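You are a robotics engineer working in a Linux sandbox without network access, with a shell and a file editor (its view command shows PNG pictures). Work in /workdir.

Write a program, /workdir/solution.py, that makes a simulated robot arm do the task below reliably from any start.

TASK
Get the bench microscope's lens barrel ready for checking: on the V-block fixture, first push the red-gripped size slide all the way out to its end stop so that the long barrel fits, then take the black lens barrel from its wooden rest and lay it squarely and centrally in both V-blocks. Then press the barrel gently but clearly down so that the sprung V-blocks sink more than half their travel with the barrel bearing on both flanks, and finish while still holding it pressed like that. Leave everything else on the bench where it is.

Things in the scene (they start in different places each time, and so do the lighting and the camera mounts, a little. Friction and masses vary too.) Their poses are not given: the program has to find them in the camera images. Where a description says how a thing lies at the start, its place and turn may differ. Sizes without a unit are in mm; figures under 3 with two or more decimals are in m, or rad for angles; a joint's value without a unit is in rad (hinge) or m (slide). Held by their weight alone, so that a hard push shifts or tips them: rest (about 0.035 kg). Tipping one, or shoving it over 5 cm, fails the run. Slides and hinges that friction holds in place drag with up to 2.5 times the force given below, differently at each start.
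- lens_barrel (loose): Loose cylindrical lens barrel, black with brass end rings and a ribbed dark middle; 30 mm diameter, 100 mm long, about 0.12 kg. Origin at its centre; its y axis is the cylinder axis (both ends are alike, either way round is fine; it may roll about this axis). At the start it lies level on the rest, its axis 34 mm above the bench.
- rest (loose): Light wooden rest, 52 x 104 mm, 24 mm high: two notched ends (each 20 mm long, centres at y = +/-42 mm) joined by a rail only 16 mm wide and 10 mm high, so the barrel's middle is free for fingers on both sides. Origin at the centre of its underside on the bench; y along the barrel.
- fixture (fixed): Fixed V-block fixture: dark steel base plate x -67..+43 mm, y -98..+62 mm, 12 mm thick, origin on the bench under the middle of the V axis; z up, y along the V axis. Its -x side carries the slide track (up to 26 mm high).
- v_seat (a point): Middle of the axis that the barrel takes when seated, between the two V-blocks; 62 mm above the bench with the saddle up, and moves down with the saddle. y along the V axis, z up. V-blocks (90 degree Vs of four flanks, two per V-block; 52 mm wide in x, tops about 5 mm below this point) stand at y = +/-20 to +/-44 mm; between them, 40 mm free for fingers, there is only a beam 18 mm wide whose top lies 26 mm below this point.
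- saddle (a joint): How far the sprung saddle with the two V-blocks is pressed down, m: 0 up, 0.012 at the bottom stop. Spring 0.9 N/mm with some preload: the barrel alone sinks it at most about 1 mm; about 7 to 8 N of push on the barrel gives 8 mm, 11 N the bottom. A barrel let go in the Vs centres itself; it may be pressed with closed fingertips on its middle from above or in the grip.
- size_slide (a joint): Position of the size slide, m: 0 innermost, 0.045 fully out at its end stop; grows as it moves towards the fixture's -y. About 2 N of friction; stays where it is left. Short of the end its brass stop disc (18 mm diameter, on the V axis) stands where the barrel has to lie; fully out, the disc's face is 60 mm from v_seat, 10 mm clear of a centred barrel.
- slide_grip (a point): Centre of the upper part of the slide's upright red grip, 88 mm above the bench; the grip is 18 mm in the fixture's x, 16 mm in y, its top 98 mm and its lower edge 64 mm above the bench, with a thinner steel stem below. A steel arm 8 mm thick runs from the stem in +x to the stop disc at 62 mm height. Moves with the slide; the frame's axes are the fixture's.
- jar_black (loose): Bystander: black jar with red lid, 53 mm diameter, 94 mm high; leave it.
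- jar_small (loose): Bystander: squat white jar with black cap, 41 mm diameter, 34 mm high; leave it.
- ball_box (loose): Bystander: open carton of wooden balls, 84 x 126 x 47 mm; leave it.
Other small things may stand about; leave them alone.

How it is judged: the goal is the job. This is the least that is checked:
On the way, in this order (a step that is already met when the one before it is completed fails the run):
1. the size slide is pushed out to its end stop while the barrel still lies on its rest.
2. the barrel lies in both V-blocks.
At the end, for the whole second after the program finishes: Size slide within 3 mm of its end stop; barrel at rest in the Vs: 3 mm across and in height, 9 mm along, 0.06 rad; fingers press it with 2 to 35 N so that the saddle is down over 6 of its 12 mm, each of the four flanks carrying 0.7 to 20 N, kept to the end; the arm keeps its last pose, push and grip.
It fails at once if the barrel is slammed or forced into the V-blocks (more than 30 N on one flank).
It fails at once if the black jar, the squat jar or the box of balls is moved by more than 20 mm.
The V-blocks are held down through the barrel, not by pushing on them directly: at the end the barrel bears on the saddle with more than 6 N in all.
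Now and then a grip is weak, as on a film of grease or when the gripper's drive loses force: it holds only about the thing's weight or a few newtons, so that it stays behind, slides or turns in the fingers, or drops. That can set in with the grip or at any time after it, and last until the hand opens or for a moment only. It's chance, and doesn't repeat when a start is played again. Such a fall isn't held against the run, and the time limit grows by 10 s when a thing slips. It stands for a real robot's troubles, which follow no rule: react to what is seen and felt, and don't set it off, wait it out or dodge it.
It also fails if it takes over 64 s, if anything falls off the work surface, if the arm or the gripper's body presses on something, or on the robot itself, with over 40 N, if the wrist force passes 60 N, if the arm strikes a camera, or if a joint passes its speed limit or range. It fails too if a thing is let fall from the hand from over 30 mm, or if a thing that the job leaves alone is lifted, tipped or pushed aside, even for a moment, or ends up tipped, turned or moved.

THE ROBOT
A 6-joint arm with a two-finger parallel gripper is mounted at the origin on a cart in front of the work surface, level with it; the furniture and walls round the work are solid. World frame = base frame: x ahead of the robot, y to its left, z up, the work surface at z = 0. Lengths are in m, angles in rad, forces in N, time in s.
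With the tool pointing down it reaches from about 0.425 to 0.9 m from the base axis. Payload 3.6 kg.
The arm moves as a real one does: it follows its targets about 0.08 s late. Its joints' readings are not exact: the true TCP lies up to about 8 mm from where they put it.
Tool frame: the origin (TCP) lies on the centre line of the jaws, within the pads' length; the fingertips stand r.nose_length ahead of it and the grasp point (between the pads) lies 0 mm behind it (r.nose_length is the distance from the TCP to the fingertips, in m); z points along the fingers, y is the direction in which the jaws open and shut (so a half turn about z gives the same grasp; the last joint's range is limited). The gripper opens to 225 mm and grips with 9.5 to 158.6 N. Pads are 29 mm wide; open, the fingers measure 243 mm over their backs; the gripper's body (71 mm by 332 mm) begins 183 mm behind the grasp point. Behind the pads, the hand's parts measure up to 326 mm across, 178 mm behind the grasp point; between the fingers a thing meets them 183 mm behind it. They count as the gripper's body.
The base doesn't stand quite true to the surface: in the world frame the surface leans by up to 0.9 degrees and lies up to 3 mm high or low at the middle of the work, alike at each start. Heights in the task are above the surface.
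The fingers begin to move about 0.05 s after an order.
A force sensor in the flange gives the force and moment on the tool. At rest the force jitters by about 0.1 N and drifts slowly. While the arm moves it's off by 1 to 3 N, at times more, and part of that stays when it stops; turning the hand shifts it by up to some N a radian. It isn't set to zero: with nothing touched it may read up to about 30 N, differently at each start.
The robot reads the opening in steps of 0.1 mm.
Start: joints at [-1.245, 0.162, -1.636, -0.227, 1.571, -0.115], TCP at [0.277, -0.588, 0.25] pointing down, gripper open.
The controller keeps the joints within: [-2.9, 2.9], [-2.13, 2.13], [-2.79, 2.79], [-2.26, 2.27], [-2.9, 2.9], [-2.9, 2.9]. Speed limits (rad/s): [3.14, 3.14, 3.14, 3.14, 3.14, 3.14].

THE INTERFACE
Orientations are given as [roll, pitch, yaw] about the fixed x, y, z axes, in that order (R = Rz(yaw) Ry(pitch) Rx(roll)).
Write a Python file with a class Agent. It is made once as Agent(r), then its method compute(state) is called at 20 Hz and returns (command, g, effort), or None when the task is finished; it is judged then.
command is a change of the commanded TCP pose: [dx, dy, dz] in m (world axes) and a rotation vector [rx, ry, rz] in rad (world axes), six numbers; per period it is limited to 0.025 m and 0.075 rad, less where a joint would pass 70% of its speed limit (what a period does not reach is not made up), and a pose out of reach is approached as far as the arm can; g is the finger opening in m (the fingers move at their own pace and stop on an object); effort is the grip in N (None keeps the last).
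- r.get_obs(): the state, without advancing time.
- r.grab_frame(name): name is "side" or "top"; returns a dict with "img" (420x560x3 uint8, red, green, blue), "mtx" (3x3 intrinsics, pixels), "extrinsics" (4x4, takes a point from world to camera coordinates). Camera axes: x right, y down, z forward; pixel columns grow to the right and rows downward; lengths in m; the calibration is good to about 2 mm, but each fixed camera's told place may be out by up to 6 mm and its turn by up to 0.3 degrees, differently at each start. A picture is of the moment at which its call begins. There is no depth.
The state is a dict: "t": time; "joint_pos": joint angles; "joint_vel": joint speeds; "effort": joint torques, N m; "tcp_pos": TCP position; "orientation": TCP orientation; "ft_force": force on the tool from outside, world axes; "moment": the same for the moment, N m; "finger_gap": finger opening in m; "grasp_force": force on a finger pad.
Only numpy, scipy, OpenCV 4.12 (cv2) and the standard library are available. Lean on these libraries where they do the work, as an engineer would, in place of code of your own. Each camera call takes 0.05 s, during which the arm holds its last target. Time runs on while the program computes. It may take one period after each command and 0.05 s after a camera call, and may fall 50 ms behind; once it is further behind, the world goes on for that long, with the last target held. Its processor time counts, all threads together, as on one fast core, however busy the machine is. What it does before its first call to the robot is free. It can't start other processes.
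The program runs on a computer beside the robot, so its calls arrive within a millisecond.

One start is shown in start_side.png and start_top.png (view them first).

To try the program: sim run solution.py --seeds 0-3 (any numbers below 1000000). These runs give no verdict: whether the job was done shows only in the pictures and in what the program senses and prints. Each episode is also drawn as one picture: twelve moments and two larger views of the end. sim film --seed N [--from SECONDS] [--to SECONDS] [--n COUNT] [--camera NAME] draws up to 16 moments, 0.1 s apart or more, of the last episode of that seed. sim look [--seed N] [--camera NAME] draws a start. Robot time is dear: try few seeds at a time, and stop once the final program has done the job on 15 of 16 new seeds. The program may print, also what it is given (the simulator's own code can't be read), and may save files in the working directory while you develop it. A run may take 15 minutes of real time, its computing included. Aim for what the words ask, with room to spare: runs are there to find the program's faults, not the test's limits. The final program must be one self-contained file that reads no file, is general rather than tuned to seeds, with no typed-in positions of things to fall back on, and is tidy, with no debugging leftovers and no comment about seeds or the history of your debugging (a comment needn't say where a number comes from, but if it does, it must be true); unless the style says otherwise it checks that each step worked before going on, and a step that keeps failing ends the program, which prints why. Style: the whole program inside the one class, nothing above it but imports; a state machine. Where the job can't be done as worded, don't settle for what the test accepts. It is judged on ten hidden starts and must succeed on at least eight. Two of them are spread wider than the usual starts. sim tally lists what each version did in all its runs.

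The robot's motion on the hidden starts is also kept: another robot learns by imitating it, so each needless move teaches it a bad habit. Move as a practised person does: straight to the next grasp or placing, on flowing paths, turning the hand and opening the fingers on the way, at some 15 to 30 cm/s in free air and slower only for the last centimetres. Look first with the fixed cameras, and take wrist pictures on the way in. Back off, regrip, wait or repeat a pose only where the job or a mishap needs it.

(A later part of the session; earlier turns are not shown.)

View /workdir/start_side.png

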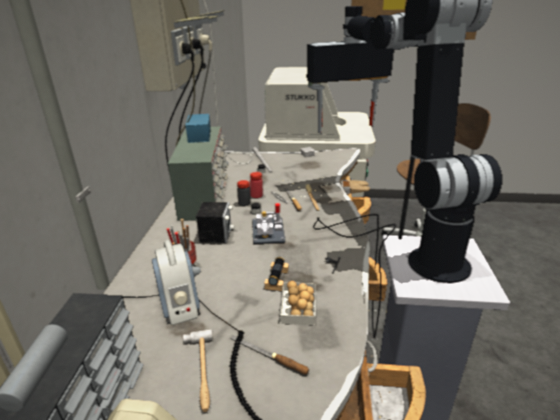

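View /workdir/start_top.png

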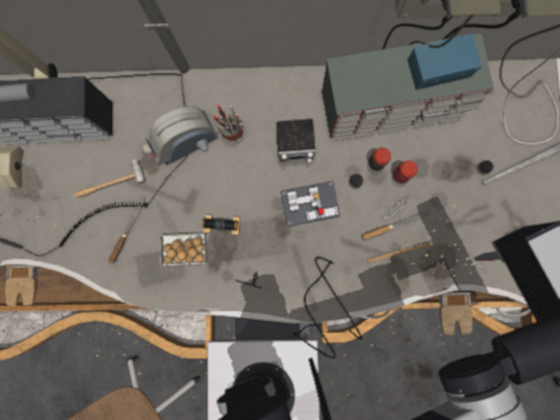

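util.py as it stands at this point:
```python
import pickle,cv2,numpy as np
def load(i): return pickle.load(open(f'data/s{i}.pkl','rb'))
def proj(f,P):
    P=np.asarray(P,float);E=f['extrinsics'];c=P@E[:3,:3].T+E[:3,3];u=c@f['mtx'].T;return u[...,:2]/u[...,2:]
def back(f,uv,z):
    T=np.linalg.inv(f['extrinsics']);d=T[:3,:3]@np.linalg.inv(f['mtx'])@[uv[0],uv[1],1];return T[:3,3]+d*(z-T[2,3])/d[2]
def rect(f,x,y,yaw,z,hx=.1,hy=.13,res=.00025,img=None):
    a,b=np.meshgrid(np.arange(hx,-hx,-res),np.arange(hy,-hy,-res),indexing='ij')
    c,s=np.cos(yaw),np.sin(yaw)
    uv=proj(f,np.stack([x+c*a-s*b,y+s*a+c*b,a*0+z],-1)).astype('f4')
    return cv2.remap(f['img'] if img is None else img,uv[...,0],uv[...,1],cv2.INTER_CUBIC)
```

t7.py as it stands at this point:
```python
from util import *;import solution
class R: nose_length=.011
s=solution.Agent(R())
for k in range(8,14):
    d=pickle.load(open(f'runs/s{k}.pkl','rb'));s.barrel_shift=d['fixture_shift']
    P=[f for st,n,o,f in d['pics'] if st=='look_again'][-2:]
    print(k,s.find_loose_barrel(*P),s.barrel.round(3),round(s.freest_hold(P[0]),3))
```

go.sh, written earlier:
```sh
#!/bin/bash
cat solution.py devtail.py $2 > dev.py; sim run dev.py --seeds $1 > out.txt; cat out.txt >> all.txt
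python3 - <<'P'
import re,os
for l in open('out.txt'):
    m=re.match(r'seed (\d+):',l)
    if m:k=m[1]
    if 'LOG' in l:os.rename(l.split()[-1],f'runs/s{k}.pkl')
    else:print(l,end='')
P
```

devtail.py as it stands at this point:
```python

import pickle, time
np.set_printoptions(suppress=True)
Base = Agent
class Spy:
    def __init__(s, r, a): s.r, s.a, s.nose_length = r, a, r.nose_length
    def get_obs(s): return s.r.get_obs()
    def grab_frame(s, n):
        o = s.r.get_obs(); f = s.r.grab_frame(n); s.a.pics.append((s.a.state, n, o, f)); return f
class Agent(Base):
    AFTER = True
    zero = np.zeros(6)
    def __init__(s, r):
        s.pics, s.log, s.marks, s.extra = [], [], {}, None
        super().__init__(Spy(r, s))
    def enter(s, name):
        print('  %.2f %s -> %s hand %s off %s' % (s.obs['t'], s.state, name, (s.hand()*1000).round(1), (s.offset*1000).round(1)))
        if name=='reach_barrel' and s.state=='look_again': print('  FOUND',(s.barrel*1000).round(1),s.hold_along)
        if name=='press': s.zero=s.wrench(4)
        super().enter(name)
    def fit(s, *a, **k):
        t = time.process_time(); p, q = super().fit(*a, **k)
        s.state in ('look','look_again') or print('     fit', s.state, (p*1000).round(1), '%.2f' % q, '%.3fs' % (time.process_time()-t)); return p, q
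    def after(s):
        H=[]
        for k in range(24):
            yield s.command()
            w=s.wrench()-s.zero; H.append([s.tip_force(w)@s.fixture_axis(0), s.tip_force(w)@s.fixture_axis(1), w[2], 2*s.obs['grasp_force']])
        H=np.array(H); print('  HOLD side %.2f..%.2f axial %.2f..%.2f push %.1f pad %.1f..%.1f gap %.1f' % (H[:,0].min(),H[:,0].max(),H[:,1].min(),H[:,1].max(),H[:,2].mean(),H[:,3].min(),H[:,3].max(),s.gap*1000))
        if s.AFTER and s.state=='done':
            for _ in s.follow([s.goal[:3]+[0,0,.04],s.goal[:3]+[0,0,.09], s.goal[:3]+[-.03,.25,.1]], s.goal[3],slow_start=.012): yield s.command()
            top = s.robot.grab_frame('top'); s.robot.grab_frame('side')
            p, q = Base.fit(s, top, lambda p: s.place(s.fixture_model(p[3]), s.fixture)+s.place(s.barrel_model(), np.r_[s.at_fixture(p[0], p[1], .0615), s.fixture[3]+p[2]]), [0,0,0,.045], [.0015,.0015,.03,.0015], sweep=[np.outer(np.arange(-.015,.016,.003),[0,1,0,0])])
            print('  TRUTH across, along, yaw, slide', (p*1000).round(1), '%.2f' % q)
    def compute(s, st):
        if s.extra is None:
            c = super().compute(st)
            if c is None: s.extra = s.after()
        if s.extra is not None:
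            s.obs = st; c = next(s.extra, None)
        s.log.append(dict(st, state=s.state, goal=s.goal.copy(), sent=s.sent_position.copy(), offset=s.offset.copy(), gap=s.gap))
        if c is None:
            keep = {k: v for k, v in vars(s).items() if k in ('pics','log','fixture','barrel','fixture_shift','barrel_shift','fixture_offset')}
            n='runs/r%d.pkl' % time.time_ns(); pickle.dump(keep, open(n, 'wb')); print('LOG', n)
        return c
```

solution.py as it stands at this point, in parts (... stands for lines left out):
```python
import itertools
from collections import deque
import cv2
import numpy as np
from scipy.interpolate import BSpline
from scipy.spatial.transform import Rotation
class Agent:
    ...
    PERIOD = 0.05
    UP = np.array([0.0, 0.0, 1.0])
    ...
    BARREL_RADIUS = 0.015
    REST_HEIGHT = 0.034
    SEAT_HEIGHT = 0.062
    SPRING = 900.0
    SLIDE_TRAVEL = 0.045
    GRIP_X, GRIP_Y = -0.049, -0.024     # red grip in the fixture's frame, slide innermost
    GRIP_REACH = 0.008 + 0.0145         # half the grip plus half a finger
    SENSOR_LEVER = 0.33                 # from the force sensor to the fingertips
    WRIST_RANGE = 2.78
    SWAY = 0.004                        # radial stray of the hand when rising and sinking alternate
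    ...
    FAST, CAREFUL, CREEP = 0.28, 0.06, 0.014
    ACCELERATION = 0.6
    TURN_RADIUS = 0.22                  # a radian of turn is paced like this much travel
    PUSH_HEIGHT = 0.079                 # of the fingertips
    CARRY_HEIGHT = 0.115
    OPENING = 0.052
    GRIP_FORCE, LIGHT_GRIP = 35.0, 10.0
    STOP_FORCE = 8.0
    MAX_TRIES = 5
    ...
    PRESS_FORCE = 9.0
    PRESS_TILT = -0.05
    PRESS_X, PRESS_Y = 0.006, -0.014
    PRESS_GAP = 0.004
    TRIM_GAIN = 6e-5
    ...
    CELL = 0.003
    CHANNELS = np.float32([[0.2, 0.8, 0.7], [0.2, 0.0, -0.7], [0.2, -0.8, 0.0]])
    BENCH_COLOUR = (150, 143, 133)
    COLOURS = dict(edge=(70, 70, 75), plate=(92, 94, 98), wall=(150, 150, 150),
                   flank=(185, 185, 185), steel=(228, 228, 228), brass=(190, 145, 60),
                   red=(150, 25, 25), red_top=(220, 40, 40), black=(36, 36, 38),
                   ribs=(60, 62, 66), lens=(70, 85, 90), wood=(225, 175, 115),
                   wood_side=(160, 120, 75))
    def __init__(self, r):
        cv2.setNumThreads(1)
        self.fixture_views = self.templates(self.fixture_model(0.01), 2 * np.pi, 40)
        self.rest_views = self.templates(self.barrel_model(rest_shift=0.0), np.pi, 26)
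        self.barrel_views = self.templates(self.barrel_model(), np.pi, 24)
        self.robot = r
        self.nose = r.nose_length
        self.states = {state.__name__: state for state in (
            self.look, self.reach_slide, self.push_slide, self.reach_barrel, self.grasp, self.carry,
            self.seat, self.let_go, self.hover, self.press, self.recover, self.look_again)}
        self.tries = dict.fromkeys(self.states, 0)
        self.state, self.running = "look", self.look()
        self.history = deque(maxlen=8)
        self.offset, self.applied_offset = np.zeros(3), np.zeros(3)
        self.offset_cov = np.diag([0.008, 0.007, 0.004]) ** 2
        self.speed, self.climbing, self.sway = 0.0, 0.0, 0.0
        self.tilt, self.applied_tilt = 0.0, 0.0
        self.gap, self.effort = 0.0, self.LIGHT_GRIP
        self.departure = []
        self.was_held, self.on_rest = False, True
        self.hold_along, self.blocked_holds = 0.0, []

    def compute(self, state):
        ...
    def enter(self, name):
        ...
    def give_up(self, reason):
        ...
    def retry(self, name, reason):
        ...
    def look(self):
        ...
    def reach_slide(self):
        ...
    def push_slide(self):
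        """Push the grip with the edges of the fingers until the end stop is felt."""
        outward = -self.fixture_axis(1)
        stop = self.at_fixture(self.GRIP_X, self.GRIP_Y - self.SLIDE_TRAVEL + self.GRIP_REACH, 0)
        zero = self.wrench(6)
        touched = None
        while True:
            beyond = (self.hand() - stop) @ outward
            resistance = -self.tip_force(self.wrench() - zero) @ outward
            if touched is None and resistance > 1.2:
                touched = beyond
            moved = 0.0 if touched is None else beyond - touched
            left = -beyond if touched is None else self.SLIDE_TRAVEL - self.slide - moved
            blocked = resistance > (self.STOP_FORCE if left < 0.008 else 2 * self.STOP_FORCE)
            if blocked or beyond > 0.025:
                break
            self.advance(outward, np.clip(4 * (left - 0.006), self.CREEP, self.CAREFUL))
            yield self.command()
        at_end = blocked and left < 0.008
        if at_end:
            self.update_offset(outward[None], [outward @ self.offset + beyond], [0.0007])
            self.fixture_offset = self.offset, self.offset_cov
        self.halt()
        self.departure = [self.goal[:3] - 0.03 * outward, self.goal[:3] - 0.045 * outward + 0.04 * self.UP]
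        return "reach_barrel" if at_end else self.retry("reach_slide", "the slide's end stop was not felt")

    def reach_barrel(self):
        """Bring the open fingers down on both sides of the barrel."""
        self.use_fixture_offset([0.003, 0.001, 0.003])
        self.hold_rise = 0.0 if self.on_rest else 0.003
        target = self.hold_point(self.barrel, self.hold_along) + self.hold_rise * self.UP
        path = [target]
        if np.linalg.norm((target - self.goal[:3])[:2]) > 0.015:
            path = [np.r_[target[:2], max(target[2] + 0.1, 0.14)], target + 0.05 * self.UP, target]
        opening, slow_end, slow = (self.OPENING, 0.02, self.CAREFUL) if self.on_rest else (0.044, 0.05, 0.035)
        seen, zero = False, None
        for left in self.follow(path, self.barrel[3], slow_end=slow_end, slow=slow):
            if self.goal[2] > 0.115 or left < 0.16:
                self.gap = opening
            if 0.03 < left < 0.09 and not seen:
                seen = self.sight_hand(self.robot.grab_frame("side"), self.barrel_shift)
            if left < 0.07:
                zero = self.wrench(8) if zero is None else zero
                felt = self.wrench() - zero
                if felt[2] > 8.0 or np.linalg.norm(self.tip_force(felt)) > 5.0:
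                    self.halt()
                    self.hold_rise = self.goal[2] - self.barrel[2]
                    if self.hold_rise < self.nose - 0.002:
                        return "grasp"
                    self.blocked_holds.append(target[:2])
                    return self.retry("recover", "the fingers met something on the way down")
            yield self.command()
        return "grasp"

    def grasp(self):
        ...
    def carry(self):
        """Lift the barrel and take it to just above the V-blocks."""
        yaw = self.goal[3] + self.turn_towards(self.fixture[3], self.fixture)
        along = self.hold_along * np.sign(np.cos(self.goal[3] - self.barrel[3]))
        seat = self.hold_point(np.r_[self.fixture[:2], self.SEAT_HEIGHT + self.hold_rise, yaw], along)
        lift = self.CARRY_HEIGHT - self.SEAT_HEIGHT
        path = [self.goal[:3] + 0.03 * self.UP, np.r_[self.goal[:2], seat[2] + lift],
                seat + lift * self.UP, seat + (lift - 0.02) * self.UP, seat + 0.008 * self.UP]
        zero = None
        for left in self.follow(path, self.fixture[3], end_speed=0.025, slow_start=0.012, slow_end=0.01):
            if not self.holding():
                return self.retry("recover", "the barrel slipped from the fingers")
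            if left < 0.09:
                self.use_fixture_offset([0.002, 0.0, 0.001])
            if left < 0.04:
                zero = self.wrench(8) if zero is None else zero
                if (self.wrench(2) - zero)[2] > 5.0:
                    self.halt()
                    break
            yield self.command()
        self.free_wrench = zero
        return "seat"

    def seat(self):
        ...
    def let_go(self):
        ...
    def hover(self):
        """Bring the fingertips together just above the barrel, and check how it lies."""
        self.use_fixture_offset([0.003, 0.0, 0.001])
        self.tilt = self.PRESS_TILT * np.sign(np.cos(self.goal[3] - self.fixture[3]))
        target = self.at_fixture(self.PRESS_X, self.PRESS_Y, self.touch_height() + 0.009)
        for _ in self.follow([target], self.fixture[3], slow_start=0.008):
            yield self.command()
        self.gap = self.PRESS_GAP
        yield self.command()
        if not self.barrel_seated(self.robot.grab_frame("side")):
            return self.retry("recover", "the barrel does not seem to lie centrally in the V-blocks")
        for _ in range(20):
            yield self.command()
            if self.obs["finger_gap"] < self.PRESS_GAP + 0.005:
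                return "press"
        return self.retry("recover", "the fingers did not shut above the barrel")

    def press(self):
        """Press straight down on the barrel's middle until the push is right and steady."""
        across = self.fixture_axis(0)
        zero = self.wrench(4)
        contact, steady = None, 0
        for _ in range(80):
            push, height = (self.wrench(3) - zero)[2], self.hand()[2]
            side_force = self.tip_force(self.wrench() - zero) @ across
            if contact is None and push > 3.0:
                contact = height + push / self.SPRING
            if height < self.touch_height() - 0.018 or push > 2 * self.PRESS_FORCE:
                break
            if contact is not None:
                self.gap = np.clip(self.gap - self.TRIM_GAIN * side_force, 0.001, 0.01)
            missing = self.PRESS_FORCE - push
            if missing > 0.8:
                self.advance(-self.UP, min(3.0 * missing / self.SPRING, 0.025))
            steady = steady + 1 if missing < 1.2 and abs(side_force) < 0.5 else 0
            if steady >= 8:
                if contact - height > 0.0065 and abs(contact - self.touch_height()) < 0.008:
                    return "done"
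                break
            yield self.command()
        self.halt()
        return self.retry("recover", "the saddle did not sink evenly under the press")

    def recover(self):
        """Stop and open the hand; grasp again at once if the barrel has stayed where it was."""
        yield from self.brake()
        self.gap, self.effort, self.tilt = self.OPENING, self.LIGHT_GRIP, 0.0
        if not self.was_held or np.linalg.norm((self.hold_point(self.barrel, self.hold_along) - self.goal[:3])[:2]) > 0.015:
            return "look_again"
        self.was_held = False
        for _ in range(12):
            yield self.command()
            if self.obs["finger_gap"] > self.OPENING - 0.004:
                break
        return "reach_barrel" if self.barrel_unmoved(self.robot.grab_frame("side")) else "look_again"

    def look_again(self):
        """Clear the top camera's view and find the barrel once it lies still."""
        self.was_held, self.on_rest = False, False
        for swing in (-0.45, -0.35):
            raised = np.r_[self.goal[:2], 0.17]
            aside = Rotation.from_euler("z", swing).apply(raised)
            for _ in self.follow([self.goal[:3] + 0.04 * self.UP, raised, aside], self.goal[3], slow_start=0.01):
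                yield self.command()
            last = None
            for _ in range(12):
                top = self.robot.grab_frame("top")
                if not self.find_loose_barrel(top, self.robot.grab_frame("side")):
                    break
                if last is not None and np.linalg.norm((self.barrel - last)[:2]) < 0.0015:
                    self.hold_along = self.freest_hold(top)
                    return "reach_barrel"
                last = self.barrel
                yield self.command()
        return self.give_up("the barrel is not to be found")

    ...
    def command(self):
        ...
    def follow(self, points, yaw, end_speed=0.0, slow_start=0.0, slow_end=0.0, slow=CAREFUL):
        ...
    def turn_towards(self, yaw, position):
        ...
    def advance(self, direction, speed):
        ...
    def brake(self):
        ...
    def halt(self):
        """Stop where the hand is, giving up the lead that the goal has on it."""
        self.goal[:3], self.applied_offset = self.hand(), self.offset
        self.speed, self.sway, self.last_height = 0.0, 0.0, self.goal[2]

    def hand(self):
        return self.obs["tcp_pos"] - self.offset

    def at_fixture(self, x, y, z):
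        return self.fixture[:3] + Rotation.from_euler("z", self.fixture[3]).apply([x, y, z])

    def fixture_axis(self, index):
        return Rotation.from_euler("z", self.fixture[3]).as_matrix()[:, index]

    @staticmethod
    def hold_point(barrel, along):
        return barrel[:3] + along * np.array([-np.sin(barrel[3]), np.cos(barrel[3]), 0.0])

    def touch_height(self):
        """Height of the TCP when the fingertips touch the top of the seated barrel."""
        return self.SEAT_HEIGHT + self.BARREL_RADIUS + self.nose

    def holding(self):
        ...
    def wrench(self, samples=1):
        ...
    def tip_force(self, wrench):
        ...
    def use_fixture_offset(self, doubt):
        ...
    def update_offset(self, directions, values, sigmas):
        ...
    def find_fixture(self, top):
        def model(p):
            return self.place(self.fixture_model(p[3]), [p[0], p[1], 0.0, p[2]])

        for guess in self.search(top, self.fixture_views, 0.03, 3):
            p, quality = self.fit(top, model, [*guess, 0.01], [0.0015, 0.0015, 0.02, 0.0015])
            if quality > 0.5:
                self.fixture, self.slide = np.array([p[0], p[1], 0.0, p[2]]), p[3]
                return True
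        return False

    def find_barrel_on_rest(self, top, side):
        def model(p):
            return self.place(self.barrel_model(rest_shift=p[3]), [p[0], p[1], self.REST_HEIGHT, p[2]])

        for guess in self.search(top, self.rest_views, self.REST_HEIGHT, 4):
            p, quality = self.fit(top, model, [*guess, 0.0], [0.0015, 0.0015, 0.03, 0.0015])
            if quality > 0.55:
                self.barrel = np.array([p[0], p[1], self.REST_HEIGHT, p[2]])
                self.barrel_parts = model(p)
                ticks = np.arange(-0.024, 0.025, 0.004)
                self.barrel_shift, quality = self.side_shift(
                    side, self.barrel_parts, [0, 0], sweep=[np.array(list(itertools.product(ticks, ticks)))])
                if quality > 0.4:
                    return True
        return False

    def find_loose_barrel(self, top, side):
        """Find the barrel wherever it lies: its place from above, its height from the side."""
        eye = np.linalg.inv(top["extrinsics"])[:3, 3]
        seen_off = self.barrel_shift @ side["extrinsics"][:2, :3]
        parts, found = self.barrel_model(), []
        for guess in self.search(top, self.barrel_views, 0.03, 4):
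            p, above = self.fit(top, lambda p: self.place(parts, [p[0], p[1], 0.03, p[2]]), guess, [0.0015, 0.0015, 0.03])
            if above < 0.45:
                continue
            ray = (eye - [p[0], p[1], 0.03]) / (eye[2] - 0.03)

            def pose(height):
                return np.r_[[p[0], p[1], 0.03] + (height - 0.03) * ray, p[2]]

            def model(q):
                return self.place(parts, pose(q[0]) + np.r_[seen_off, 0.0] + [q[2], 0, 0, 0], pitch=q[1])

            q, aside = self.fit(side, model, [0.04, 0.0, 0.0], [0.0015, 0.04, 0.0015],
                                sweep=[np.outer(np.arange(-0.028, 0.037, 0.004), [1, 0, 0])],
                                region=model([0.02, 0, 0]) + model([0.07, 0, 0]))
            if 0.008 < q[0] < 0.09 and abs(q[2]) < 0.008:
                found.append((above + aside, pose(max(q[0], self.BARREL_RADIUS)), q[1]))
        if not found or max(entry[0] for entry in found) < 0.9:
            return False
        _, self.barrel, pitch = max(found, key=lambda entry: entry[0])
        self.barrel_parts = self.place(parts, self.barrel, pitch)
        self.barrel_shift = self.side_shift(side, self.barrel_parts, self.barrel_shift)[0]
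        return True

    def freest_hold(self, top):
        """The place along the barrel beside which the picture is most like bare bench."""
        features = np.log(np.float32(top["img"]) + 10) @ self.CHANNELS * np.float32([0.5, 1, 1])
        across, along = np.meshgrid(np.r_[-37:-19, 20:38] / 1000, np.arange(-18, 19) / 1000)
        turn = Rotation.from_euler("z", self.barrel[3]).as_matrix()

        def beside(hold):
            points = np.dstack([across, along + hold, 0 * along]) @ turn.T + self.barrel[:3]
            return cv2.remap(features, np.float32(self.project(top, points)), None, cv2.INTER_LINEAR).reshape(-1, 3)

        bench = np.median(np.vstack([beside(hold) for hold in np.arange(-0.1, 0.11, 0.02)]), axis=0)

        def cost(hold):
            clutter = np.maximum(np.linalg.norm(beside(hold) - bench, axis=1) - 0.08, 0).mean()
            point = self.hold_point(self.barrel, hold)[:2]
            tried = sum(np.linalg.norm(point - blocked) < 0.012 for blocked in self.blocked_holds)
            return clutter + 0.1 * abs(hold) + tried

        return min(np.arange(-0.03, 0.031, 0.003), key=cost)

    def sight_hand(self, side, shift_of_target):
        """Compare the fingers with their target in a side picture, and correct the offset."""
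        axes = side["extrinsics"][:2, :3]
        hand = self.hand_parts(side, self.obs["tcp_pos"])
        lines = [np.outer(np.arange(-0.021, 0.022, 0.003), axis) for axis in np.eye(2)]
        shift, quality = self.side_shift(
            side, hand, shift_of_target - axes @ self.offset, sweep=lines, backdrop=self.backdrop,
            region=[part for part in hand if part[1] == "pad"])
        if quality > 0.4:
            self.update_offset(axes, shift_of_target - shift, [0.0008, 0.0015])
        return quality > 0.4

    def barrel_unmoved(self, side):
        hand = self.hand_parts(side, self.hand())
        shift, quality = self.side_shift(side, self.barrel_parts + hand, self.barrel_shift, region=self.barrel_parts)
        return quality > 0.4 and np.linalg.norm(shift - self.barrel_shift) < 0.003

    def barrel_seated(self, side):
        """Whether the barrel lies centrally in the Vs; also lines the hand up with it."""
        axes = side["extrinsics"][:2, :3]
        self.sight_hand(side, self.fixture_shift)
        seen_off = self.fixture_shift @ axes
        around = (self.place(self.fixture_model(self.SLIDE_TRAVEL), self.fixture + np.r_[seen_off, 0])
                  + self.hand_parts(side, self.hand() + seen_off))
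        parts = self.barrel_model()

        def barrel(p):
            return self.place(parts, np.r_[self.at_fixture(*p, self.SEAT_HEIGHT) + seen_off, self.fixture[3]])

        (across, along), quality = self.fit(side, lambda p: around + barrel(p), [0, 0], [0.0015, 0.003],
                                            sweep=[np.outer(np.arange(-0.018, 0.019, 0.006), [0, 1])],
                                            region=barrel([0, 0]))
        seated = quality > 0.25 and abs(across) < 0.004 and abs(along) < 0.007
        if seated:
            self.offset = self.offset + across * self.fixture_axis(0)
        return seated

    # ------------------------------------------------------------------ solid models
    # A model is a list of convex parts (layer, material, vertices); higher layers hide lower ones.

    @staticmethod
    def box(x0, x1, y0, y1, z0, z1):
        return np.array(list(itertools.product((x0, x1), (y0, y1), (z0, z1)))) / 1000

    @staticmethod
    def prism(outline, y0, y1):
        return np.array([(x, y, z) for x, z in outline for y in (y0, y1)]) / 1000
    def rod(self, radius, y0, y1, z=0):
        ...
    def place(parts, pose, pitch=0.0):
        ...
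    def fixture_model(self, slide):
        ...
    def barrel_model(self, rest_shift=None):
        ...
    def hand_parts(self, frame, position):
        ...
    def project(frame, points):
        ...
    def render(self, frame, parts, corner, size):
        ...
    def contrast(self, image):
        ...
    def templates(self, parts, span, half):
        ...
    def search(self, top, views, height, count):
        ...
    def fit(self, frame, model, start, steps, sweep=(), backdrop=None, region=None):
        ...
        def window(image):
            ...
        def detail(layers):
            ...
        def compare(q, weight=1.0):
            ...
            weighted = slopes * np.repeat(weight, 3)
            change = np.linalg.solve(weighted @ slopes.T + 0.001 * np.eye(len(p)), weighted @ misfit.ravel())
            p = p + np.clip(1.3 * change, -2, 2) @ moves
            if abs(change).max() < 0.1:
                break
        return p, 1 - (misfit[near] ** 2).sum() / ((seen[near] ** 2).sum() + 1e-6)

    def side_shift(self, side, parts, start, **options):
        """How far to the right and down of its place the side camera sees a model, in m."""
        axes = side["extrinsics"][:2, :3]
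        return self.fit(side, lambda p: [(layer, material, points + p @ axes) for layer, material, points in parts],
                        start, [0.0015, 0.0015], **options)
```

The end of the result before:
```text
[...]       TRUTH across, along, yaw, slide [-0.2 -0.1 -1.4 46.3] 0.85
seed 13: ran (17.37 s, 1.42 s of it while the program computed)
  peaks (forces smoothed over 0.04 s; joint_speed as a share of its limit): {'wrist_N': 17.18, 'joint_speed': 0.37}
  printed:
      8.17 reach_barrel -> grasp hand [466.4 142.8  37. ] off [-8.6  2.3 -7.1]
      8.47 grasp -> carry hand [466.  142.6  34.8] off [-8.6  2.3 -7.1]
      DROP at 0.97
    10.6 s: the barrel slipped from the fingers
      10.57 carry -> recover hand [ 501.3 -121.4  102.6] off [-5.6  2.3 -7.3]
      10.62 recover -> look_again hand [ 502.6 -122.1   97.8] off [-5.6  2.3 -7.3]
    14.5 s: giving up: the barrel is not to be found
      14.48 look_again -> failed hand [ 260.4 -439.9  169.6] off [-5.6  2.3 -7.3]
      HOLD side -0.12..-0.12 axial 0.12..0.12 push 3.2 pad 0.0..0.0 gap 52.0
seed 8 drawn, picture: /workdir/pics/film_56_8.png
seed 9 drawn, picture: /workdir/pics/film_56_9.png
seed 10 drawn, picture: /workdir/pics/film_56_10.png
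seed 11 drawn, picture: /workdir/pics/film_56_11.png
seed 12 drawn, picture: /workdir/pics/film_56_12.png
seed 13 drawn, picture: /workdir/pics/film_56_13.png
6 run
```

```bash
cd /workdir; cat > lookpics.py <<'E'
from util import *;import sys
T=[]
for k in sys.argv[1:]:
  d=pickle.load(open(f'runs/s{k}.pkl','rb'));B=d['fixture']+[0,.02,.03,0];row=[]
  P=[(n,f) for st,n,o,f in d['pics'] if st=='look_again'][-2:]
  for n,f in P:
     x,y=proj(f,B[:3]).astype(int);row.append(cv2.resize(f['img'][y-55:y+55,x-55:x+55],None,fx=5,fy=5,interpolation=cv2.INTER_CUBIC))
  T.append(np.vstack(row))
cv2.imwrite('z1.png',np.hstack(T)[...,::-1])
E
python3 lookpics.py 9 11 13; cat > t7.py <<'E'
from util import *;import solution,sys
np.set_printoptions(suppress=True,precision=1)
class R: nose_length=.011
class A(solution.Agent):
    def fit(s,*a,**k):
        p,q=super().fit(*a,**k);print('   ',p*1000,round(q,2));return p,q
s=A(R())
for k in sys.argv[1:]:
    d=pickle.load(open(f'runs/s{k}.pkl','rb'));s.fixture_shift=s.barrel_shift=d['fixture_shift'];s.fixture=d['fixture']
    P=[f for st,n,o,f in d['pics'] if st=='look_again'][-2:]
    ok=s.find_loose_barrel(*P);print(k,ok,ok and (s.barrel*1000,round(s.freest_hold(P[0]),3)),s.fixture*1000)
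E
python3 t7.py 9 11 13
```

View /workdir/z1.png

```text
    [510.9 -35.5 183.8] 0.46
    [59.5 28.6 -0.6] 0.38
    [  873.7  -211.6 -1472.4] 0.46
    [ 54.8 101.6   1.1] 0.16
    [  830.8   459.6 -1547.5] 0.37
    [  820.1  -217.2 -1460.8] 0.31
9 False False [511.7 -58.1   0.  194.6]
    [ 532.3 -156.3 -340.8] 0.53
    [59.1 23.4 -0.7] 0.48
    [ 301.8 -335.5  701.7] 0.47
    [  60.2 -389.3   -2.9] 0.19
    [  874.8  -212.5 -1515. ] 0.31
    [  814.7   456.5 -1548.1] 0.38
    [-18.1  -4.6] 0.48
11 True (array([ 528.5, -154.4,   59.1, -340.8]), np.float64(0.03)) [ 523.  -169.3    0.  -324.2]
    [  872.8  -210.8 -1464. ] 0.51
    [ 61.1 117.7   0.3] 0.15
    [ 501.5 -125.7 -173.7] 0.44
    [  828.8   460.1 -1559.2] 0.39
    [ 619.  -251.1   43.4] 0.17
13 False False [ 499.9 -121.2    0.  -169.2]
```

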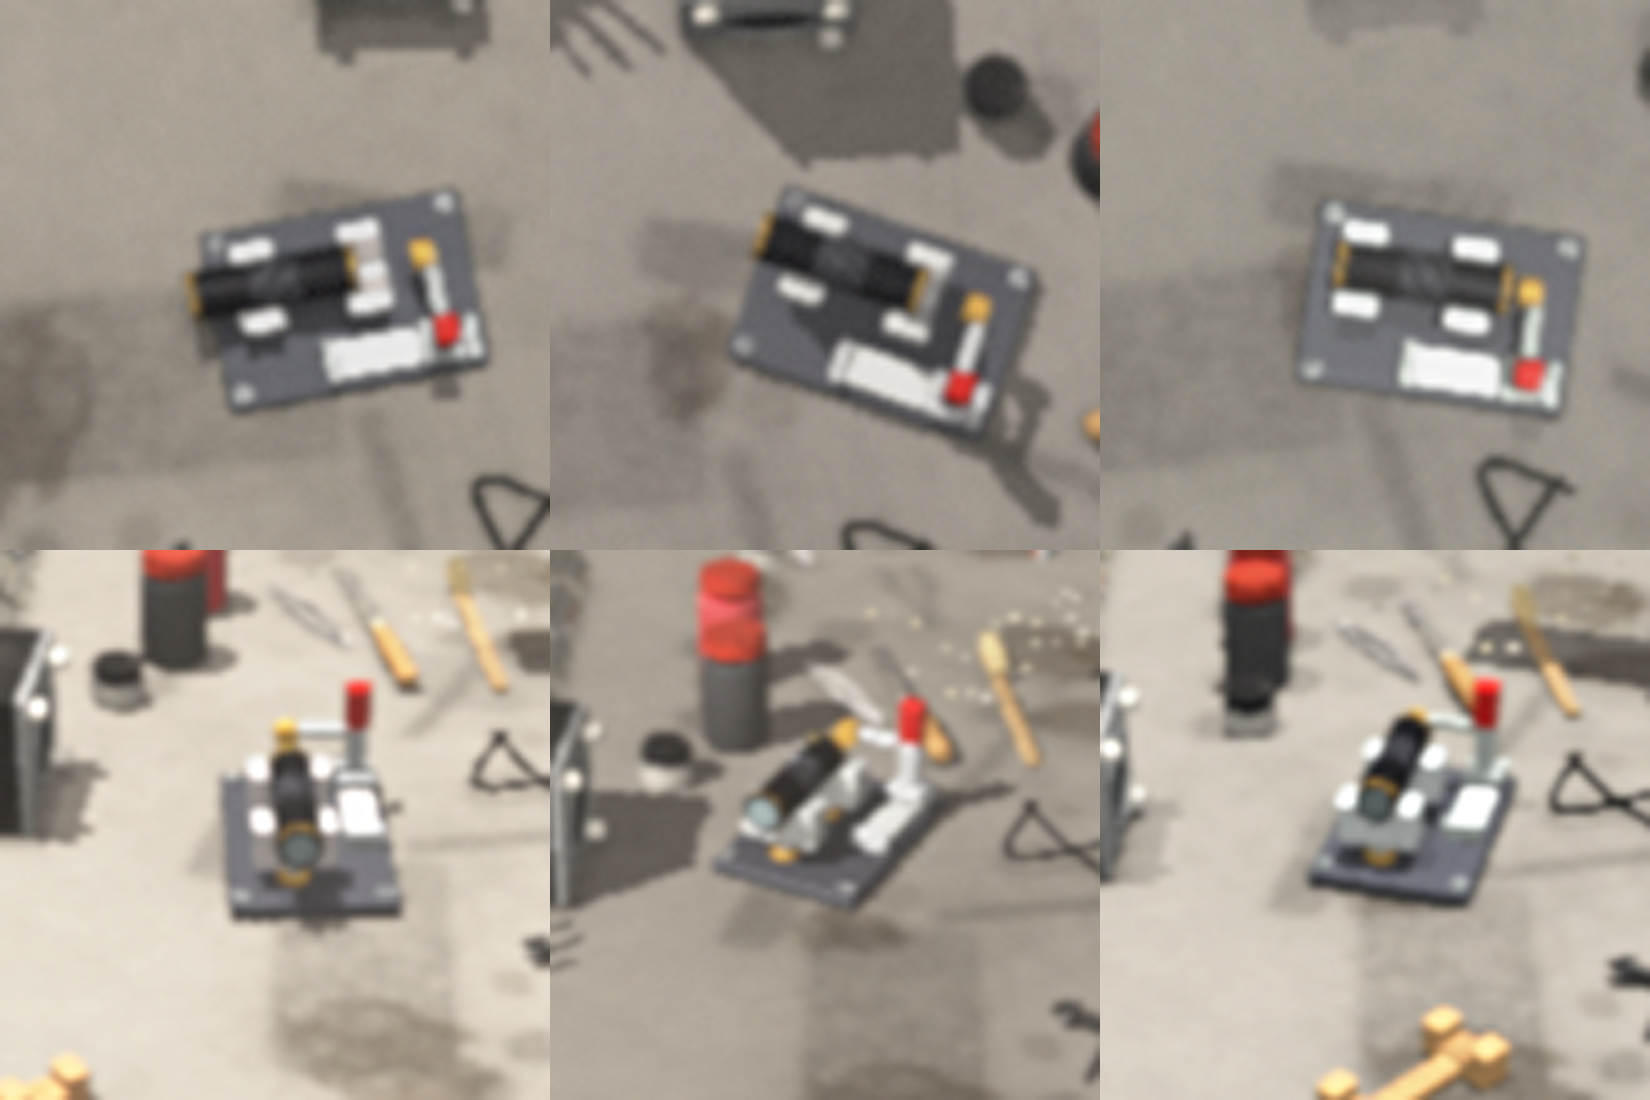

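```bash
cd /workdir; python3 - <<'E'
s=open('/workdir/solution.py').read()
def rep(a,b):
    global s
    assert s.count(a)==1,(a,s.count(a))
    s=s.replace(a,b)
def between(a,b,new):
    global s
    i=s.index(a);j=s.index(b,i);s=s[:i]+new+s[j:]
between("    def fit(","    def side_shift(",'''    def fit(self, frame, model, start, steps, sweep=(), around=(), backdrop=None, region=None):
        """Adjust the parameters of `model` until its drawing matches the picture.

        The materials' colours are solved for and only fine detail is compared, so the
        lighting matters little. `sweep` holds sets of moves to try first, `around` the
        known parts nearby, `backdrop` a picture without the thing. Returns the parameters
        and the share of otherwise unexplained detail that the model explains.
        """
        p, moves = np.array(start, float), np.diag(steps)
        pixels = self.project(frame, np.vstack([points for *_, points in region or model(p)])).astype(int)
        corner = np.maximum(pixels.min(0) - 9, 0)
        end = np.minimum(pixels.max(0) + 10, frame["img"].shape[1::-1])
        if min(end - corner) < 10:
            return p, 0.0

        def window(image):
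            return np.float32(image[corner[1]:end[1], corner[0]:end[0]]) ** 0.75 / 3 @ self.CHANNELS

        def detail(layers):
            return (layers - cv2.GaussianBlur(layers, (0, 0), 2.5)).reshape(-1, layers.shape[2])

        picture = window(frame["img"])
        behind = 0.0 if backdrop is None else window(backdrop)

        def misfit(parts, weight=1.0):
            if not parts and not around:
                return detail(picture - behind)
            cover = self.render(frame, [*parts, *around], corner, end - corner)[1]
            drawn, seen = detail(cover), detail(picture - behind * (1 - cover.sum(2, keepdims=True)))
            weighted = (drawn * weight).T
            return seen - drawn @ np.linalg.solve(weighted @ drawn + 0.01 * np.eye(len(weighted)), weighted @ seen)

        for trials in sweep:
            p = min(p + trials, key=lambda q: np.log1p((misfit(model(q)) ** 2).sum(1)).sum())
        weight = 1.0
        for _ in range(8):
            error = misfit(model(p), weight)
            weight = 1 / (1 + (error ** 2).sum(1, keepdims=True))
            slopes = np.array([np.ravel(misfit(model(p - m), weight) - misfit(model(p + m), weight)) / 2
                               for m in moves])
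            weighted = slopes * np.repeat(weight, 3)
            change = np.linalg.solve(weighted @ slopes.T + 0.001 * np.eye(len(p)), weighted @ error.ravel())
            p = p + np.clip(1.3 * change, -2, 2) @ moves
            if abs(change).max() < 0.1:
                break
        near = abs(detail(self.render(frame, model(p), corner, end - corner)[1])).max(1) > 0.05
        return p, 1 - ((error[near] ** 2).sum() + 1e-6) / ((misfit([])[near] ** 2).sum() + 1e-6)

''')
between("    def find_loose_barrel(","    def freest_hold(",'''    def find_loose_barrel(self, top, side):
        """Find the barrel wherever it lies: its place from above, its height from the side."""
        eye = np.linalg.inv(top["extrinsics"])[:3, 3]
        seen_off = np.r_[self.fixture_shift @ side["extrinsics"][:2, :3], 0.0]
        parts, fixture, level = self.barrel_model(), self.fixture_model(self.SLIDE_TRAVEL), 0.04
        for guess in self.search(top, self.barrel_views, level, 6):
            around = fixture if np.linalg.norm(guess[:2] - self.fixture[:2]) < 0.15 else []
            p, from_above = self.fit(top, lambda p: self.place(parts, [p[0], p[1], level, p[2]]), guess,
                                     [0.0015, 0.0015, 0.03], around=self.place(around, self.fixture))
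            if from_above < 0.4:
                continue

            def pose(height):
                seen = np.array([p[0], p[1], level])
                return np.r_[seen + (eye - seen) * (height - level) / (eye[2] - level), p[2]]

            def model(q):
                return self.place(parts, pose(q[0]) + seen_off + [q[2], 0, 0, 0], pitch=q[1])

            (height, pitch, mismatch), from_side = self.fit(
                side, model, [level, 0.0, 0.0], [0.0015, 0.04, 0.0015],
                sweep=[np.outer(np.arange(-0.028, 0.037, 0.004), [1, 0, 0])],
                around=self.place(around, self.fixture + seen_off), region=model([0.02, 0, 0]) + model([0.07, 0, 0]))
            if from_above + from_side > 0.97 and 0.005 < height < 0.09 and abs(mismatch) < 0.01:
                self.barrel = pose(self.BARREL_RADIUS if height < 0.02 else height)
                self.barrel_parts = self.place(parts, self.barrel, pitch)
                self.barrel_shift = self.side_shift(side, self.barrel_parts, self.fixture_shift,
                                                    around=self.place(around, self.fixture + seen_off))[0]
                return True
        return False

''')
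between("    def barrel_unmoved(","    # ------------------------------------------------------------------ solid",'''    def barrel_unmoved(self, side):
        hand = self.hand_parts(side, self.hand() + self.barrel_shift @ side["extrinsics"][:2, :3])
        shift, quality = self.side_shift(side, self.barrel_parts, self.barrel_shift, around=hand)
        return quality > 0.4 and np.linalg.norm(shift - self.barrel_shift) < 0.003

    def barrel_seated(self, side):
        """Whether the barrel lies centrally in the Vs; also lines the hand up with it."""
        self.sight_hand(side, self.fixture_shift)
        seen_off = self.fixture_shift @ side["extrinsics"][:2, :3]
        around = (self.place(self.fixture_model(self.SLIDE_TRAVEL), self.fixture + np.r_[seen_off, 0])
                  + self.hand_parts(side, self.hand() + seen_off))
        parts = self.barrel_model()

        def model(p):
            return self.place(parts, np.r_[self.at_fixture(*p, self.SEAT_HEIGHT) + seen_off, self.fixture[3]])

        (across, along), quality = self.fit(side, model, [0, 0], [0.0015, 0.003], around=around,
                                            sweep=[np.outer(np.arange(-0.018, 0.019, 0.006), [0, 1])])
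        seated = quality > 0.15 and abs(across) < 0.004 and abs(along) < 0.0065
        if seated:
            self.offset = self.offset + across * self.fixture_axis(0)
        return seated

''')
rep('''        if not self.barrel_seated(self.robot.grab_frame("side")):''','''        if not (self.barrel_seated(self.robot.grab_frame("side")) or self.seen_seated):''')
rep("self.was_held, self.on_rest = False, True\n","self.was_held, self.on_rest, self.seen_seated = False, True, False\n")
between("    def recover(","    def look_again(",'''    def recover(self):
        """Stop and open the hand; carry on at once if the barrel has stayed behind or dropped into the Vs."""
        yield from self.brake()
        self.gap, self.effort, self.tilt = self.OPENING, self.LIGHT_GRIP, 0.0
        slipped, self.was_held = self.was_held, False
        at_start = np.linalg.norm((self.hold_point(self.barrel, self.hold_along) - self.goal[:3])[:2]) < 0.015
        at_seat = np.linalg.norm((self.fixture - self.goal)[:2]) < 0.006
        if not (slipped and (at_start or at_seat)):
            return "look_again"
        for _ in range(12):
            yield self.command()
            if self.obs["finger_gap"] > self.OPENING - 0.004:
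                break
        if at_start:
            return "reach_barrel" if self.barrel_unmoved(self.robot.grab_frame("side")) else "look_again"
        self.departure = [np.r_[self.goal[:2], self.touch_height() + 0.007]]
        return "hover"

''')
rep("        self.was_held, self.on_rest = False, False\n","        self.on_rest = False\n")
rep('''                    self.hold_along = self.freest_hold(top)
''','''                    error = (self.barrel[:3] - self.at_fixture(0, 0, self.SEAT_HEIGHT)) @ self.fixture_axis(slice(3))
                    self.seen_seated = (abs(error) < [0.003, 0.005, 0.006]).all()
                    if self.seen_seated:
                        self.departure = [self.at_fixture(self.PRESS_X, self.PRESS_Y, z) for z in (0.17, 0.13)]
                        return "hover"
                    self.hold_along = self.freest_hold(top)
''')
s=s.replace("self.fixture_axis(slice(3))","self.fixture_axes").replace("self.fixture_axis(0)","self.fixture_axes[:, 0]").replace("self.fixture_axis(1)","self.fixture_axes[:, 1]")
between("    def at_fixture(","    @staticmethod\n    def hold_point",'''    def at_fixture(self, x, y, z):
        return self.fixture[:3] + self.fixture_axes @ [x, y, z]

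''')
rep("""p[3]
                return True
""","""p[3]
                self.fixture_axes = Rotation.from_euler("z", p[2]).as_matrix()
                return True
""")
rep("        self.tilt = self.PRESS_TILT * np.sign(np.cos(self.goal[3] - self.fixture[3]))\n","        yaw = self.goal[3] + self.turn_towards(self.fixture[3], self.fixture)\n        self.tilt = self.PRESS_TILT * np.sign(np.cos(yaw - self.fixture[3]))\n")
open('/workdir/solution.py','w').write(s)
t=open('/workdir/devtail.py').read().replace("s.fixture_axis(0)","s.fixture_axes[:,0]").replace("s.fixture_axis(1)","s.fixture_axes[:,1]").replace("if name=='reach_barrel' and s.state","if name!='failed' and s.state")
open('/workdir/devtail.py','w').write(t)
E
python3 t7.py 8 9 10 11 12 13
cat > t8.py <<'E'
from util import *;import solution,sys
from scipy.spatial.transform import Rotation
np.set_printoptions(suppress=True,precision=1)
class R: nose_length=.011
class A(solution.Agent):
    def fit(s,*a,**k):
        p,q=super().fit(*a,**k);print(p*1000,'%.2f'%q,end=' | ');return p,q
s=A(R())
for k in sys.argv[1:]:
    d=pickle.load(open(f'runs/s{k}.pkl','rb'));s.fixture_shift=d['fixture_shift'];s.fixture=d['fixture'];s.fixture_axes=Rotation.from_euler('z',s.fixture[3]).as_matrix();s.fixture_offset=d['fixture_offset'];s.backdrop=d['pics'][1][3]['img']
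    print(k,end=': ')
    for st,n,o,f in d['pics']:
        s.obs=o;s.use_fixture_offset([.003,0,.001])
        if st.startswith('reach'):s.sight_hand(f,s.fixture_shift)
        if st=='hover':print(s.barrel_seated(f),end=' ')
    s.obs=d['pics'][0][2];print('empty:',end='');s.sight_hand=lambda *a:0;print(s.barrel_seated(d['pics'][1][3]));del s.sight_hand
E
python3 t8.py 2 5 6 7 8 10 11 12
```

```text
    [661.1  38.8 733.1] 0.79
    [10.7 22.  -0.2] 0.57
    [ 1.7 -4.7] 0.57
8 True (array([666.7,  40.6,  15. , 733.1]), np.float64(-0.021)) [543.  -28.1   0.  200.9]
    [509.7 -35.5 190.1] 0.82
    [59.7 22.  -0.3] 0.57
    [3.  8.1] 0.57
9 True (array([507.5, -36. ,  59.7, 190.1]), np.float64(0.009)) [511.7 -58.1   0.  194.6]
    [585.5  52.8 799.9] 0.73
    [12.6 16.2 -0.3] 0.29
    [-1.   5.7] 0.3
10 True (array([589.4,  55. ,  15. , 799.9]), np.float64(0.03)) [ 476.5  -36.8    0.  -247.8]
    [ 530.9 -155.3 -335.1] 0.85
    [60.9  1.5 -0.4] 0.49
    [-18.3  -4.6] 0.49
11 True (array([ 528.3, -153.9,   60.9, -335.1]), np.float64(0.03)) [ 523.  -169.3    0.  -324.2]
    [ 665.6  198.  -103. ] 0.73
    [10.5  4.9 -2. ] 0.78
    [-0.1  1.4] 0.77
12 True (array([ 671.2,  202.9,   15. , -103. ]), np.float64(-0.003)) [ 558.6   55.4    0.  -228.3]
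    [  869.   -209.9 -1461.3] 0.51
    [ 64.2 181.4   2.9] 0.19
    [ 500.2 -125.5 -163.8] 0.73
    [61.1 19.6  0.1] 0.62
    [ 7.3 -3.1] 0.64
13 True (array([ 498.4, -124.8,   61.1, -163.8]), np.float64(0.003)) [ 499.9 -121.2    0.  -169.2]
2: [-8.1 -0.9] 0.82 | [-11.1  -3. ] 0.85 | [-10.7   0.1] 0.73 | [-1.6 -1.8] 0.66 | True empty:[ -2.5 -11.8] 0.08 | False
5: [-0.8 -9.8] 0.91 | [-3.7 -9.4] 0.74 | [ -2.7 -10.1] 0.75 | [-0.5 -2. ] 0.30 | True empty:[ -0.4 -26.8] -0.05 | False
6: [ 1.  -8.4] 0.96 | [-4.2 -4.9] 0.81 | [-1.3 -8.4] 0.75 | [-0.3 -0.6] 0.63 | True empty:[-3.3 -5.2] 0.08 | False
7: [-4.1 -8.6] 0.95 | [-4.  -6.5] 0.66 | [-5.8 -8.3] 0.70 | [-1.3  3. ] 0.68 | True empty:[-3.8 -0.5] -0.06 | False
8: [  1.6 -17.3] 0.92 | [  0.3 -16.4] 0.86 | [  0.7 -16.2] 0.88 | [  0.1 -17.2] 0.65 | [0.1 4. ] 0.71 | True empty:[ 0.1 -6.1] 0.05 | False
10: [-2.6 -3. ] 0.86 | [-4.6 -3.6] 0.87 | [-4.6 -3.5] 0.86 | [-4.3 -3.6] 0.79 | [-0.5  0.2] 0.71 | True empty:[ -7.2 -14.3] 0.03 | False
11: [ -8.4 -13.4] 0.93 | [-11.8 -13.2] 0.89 | [-10.3 -11.8] 0.88 | [-11.9 -10.8] 0.85 | [-0.6 -0.4] 0.68 | True empty:[ -0.7 -14.4] 0.08 | False
12: [-4.9 -9.6] 0.93 | [-6.  -7.7] 0.52 | [-6.6 -9.5] 0.88 | [-6.1 -9.9] 0.76 | [-1.   2.1] 0.52 | True empty:[-3.1 -1.1] -0.04 | False
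```

```bash
cd /workdir; python3 - <<'E'
s=open('/workdir/solution.py').read()
def rep(a,b):
    global s
    assert s.count(a)==1,(a,s.count(a))
    s=s.replace(a,b)
def between(a,b,new):
    global s
    i=s.index(a);j=s.index(b,i);s=s[:i]+new+s[j:]
between("            if from_above + from_side > 0.97","    def freest_hold(",'''            score = from_above + from_side
            if score > best and 0.005 < height < 0.09 and abs(mismatch) < 0.01:
                best, found = score, True
                self.barrel = pose(self.BARREL_RADIUS if height < 0.02 else height)
                self.barrel_parts = self.place(parts, self.barrel, pitch)
                self.barrel_shift = self.side_shift(side, self.barrel_parts, self.fixture_shift,
                                                    around=self.place(around, self.fixture + seen_off))[0]
                if score > 1.2:
                    break
        return found

''')
rep("        for guess in self.search(top, self.barrel_views, level, 6):","        best, found = 0.9, False\n        for guess in self.search(top, self.barrel_views, level, 5):")
rep('''        if quality > 0.4:
            self.update_offset(axes, shift_of_target - shift, [0.0008, 0.0015])
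        return quality > 0.4
''','''        if quality < 0.35:
            return False
        self.update_offset(axes, shift_of_target - shift, [0.0008, 0.0015])
        return True
''')
open('/workdir/solution.py','w').write(s)
E
./go.sh 9,13,14,15,20 drop.py | grep -v "fit reach\|look ->\|slide ->"; python3 - <<'E'
import pickle,numpy as np
L=pickle.load(open('runs/s6.pkl','rb'))['log']
st=None
for a,b in zip(L,L[1:]):
    if a['state']!=st:st=a['state'];print('\n',st,end=': ')
    if st!='done':print('%d'%(100*np.linalg.norm(b['tcp_pos']-a['tcp_pos'])/(b['t']-a['t'])),end=' ')
E
```

```text
seed 9: ran (25.8 s, 1.5 s of it while the program computed)
  peaks (forces smoothed over 0.04 s; joint_speed as a share of its limit): {'wrist_N': 19.3, 'joint_speed': 0.24}
  printed:
      8.42 reach_barrel -> grasp hand [588.3 230.8  35.5] off [-12.    1.7  -9.2]
      8.72 grasp -> carry hand [588.1 230.9  34.7] off [-12.    1.7  -9.2]
      DROP at 0.75
    10.6 s: the barrel slipped from the fingers
      10.57 carry -> recover hand [521.2 -27.8 113.7] off [-9.   1.6 -6.1]
      10.67 recover -> look_again hand [512.3 -45.2 111.2] off [-9.   1.6 -6.1]
      12.93 look_again -> reach_barrel hand [ 439.6 -270.8  170.1] off [-9.   1.6 -6.1]
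      FOUND [507.2 -35.6  60.1 193.1] -0.015000000000000003
      16.26 reach_barrel -> grasp hand [510.1 -50.6  64.6] off [-8.9  1.6 -6.2]
      16.46 grasp -> carry hand [509.1 -51.3  63. ] off [-8.9  1.6 -6.2]
      17.71 carry -> seat hand [514.1 -73.2  77.5] off [-9.   1.6 -6.1]
      18.01 seat -> let_go hand [513.6 -73.4  69.4] off [-9.   1.6 -6.1]
      18.16 let_go -> hover hand [514.7 -72.9  68.3] off [-9.   1.6 -6.1]
         fit hover [-6.9  0.6] 0.56 0.037s
         fit hover [-0.5  1.6] 0.55 0.044s
      19.06 hover -> press hand [523.9 -71.5  98.4] off [-10.4   1.5  -6.4]
      20.96 press -> done hand [520.3 -70.4  82.2] off [-10.4   1.5  -6.4]
      HOLD side 0.00..0.00 axial 3.60..3.60 push 8.4 pad 9.0..9.0 gap 6.0
      TRUTH across, along, yaw, slide [-0.2 -0.5  5.8 45.9] 0.84
seed 13: ran (18.02 s, 1.07 s of it while the program computed)
  peaks (forces smoothed over 0.04 s; joint_speed as a share of its limit): {'wrist_N': 17.27, 'joint_speed': 0.37}
  printed:
      8.18 reach_barrel -> grasp hand [466.4 142.8  37. ] off [-8.6  2.3 -7. ]
      8.47 grasp -> carry hand [466.  142.6  34.8] off [-8.6  2.3 -7. ]
      DROP at 0.97
    10.6 s: the barrel slipped from the fingers
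      10.57 carry -> recover hand [ 501.3 -121.4  102.6] off [-5.6  2.3 -7.3]
      10.82 recover -> hover hand [ 500.7 -121.7   85.1] off [-5.6  2.3 -7.3]
         fit hover [  0.2 -10.5] 0.71 0.032s
         fit hover [-0.9 -3.3] 0.64 0.064s
      11.72 hover -> press hand [ 509.3 -138.1  100.2] off [-8.2  2.5 -6.9]
      13.22 press -> done hand [ 503.1 -135.6   83.7] off [-8.2  2.5 -6.9]
      HOLD side 0.02..0.02 axial 2.37..2.37 push 8.9 pad 8.4..8.4 gap 6.1
      TRUTH across, along, yaw, slide [-0.3 -4.  -4.  45.1] 0.84
seed 14: ran (17.83 s, 1.18 s of it while the program computed)
  peaks (forces smoothed over 0.04 s; joint_speed as a share of its limit): {'wrist_N': 13.02, 'joint_speed': 0.23}
  printed:
      8.17 reach_barrel -> grasp hand [595.8 231.6  35.7] off [-1.1 -2.4 -6.4]
      8.47 grasp -> carry hand [595.6 231.4  34.8] off [-1.1 -2.4 -6.4]
      DROP at 0.93
    10.4 s: the barrel slipped from the fingers
      10.42 carry -> recover hand [490.1 -21.3 108.3] off [ 0.4 -2.3 -5.9]
      10.67 recover -> hover hand [489.9 -22.7  98. ] off [ 0.4 -2.3 -5.9]
         fit hover [-7.1 -8.5] 0.41 0.028s
         fit hover [0.  0.1] 0.54 0.026s
      11.47 hover -> press hand [499.3 -35.1  97.7] off [-0.1 -2.3 -5.9]
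      12.97 press -> done hand [501.2 -35.1  82.5] off [-0.1 -2.3 -5.9]
      HOLD side -0.00..-0.00 axial 1.05..1.05 push 8.9 pad 8.4..8.4 gap 4.7
      TRUTH across, along, yaw, slide [-0.2 -2.5 -0.3 45.7] 0.85
seed 15: ran (18.12 s, 1.12 s of it while the program computed)
  peaks (forces smoothed over 0.04 s; joint_speed as a share of its limit): {'wrist_N': 10.79, 'joint_speed': 0.32}
  printed:
      8.40 reach_barrel -> grasp hand [522.7 261.6  36.7] off [ -3.7  -0.4 -11.1]
      8.70 grasp -> carry hand [522.3 261.5  34.8] off [ -3.7  -0.4 -11.1]
      DROP at 0.93
    10.7 s: the barrel slipped from the fingers
      10.65 carry -> recover hand [603.8   2.5 106.4] off [-0.2 -0.6 -8.9]
      10.90 recover -> hover hand [608.4   1.   97.7] off [-0.2 -0.6 -8.9]
         fit hover [ 0.1 -6.1] 0.73 0.027s
         fit hover [-1.2 -4.1] 0.71 0.044s
      11.70 hover -> press hand [609.9 -15.   97.2] off [-3.6 -0.2 -8.7]
      13.25 press -> done hand [610.  -14.3  83.5] off [-3.6 -0.2 -8.7]
      HOLD side -0.02..-0.02 axial -0.42..-0.42 push 8.6 pad 8.8..8.8 gap 5.6
      TRUTH across, along, yaw, slide [-0.1 -5.9  4.9 45.7] 0.85
seed 20: ran (17.72 s, 0.87 s of it while the program computed)
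  peaks (forces smoothed over 0.04 s; joint_speed as a share of its limit): {'wrist_N': 19.2, 'joint_speed': 0.28}
  printed:
      7.96 reach_barrel -> grasp hand [488.9 162.7  36.8] off [-2.  11.2 -5.8]
      8.26 grasp -> carry hand [488.3 162.9  34.8] off [-2.  11.2 -5.8]
      DROP at 0.93
    10.5 s: the barrel slipped from the fingers
      10.46 carry -> recover hand [ 505.9 -160.6  107.4] off [ 0.2 11.1 -3.8]
      10.71 recover -> hover hand [ 510.1 -165.1   98.3] off [ 0.2 11.1 -3.8]
         fit hover [ -8.1 -14.3] 0.70 0.042s
         fit hover [-0.1  0.5] 0.63 0.032s
      11.51 hover -> press hand [ 515.5 -179.2   98.8] off [-1.4 11.1 -5.2]
      13.06 press -> done hand [ 516.3 -178.9   81.8] off [-1.4 11.1 -5.2]
      HOLD side 0.02..0.02 axial 1.92..1.92 push 8.3 pad 8.8..8.8 gap 5.5
      TRUTH across, along, yaw, slide [-0.1 -3.2  1.4 45.7] 0.81
seed 9 drawn, picture: /workdir/pics/film_61_9.png
seed 13 drawn, picture: /workdir/pics/film_61_13.png
seed 14 drawn, picture: /workdir/pics/film_61_14.png
seed 15 drawn, picture: /workdir/pics/film_61_15.png
seed 20 drawn, picture: /workdir/pics/film_61_20.png
5 run

 look: 0 
 reach_slide: 0 0 3 7 10 13 16 19 22 25 27 27 27 27 27 27 26 26 26 26 26 26 26 25 25 25 25 25 26 26 26 26 26 26 26 27 27 27 19 19 23 23 21 18 14 10 10 12 15 16 15 12 8 6 
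 push_slide: 3 4 5 6 6 6 6 5 6 6 6 6 6 5 5 5 5 5 4 3 2 1 1 1 1 1 1 1 1 1 1 1 0 
 reach_barrel: 0 0 3 6 10 13 16 14 11 9 9 11 14 17 20 23 25 27 27 27 27 27 27 27 27 26 26 26 26 26 26 26 27 27 27 27 26 25 25 25 23 21 13 10 10 9 9 10 15 18 18 16 13 10 7 7 7 7 7 6 5 3 
 grasp: 1 0 0 0 0 0 
 carry: 0 1 0 2 5 8 11 13 16 16 14 11 8 9 12 17 19 21 24 26 27 27 27 27 27 27 27 27 27 27 27 27 27 27 27 27 27 27 27 27 26 24 21 19 16 13 10 7 5 6 8 11 11 9 7 6 5 4 
 seat: 2 1 1 2 2 2 2 2 
 let_go: 1 1 0 
 hover: 0 1 4 3 6 10 13 13 10 7 4 2 1 0 1 2 1 0 0 
 press: 1 9 7 1 2 1 2 3 3 3 3 2 2 1 1 0 0 0 0 0 0 0 0 0 0 0 0 0 0 0 
 done:
```

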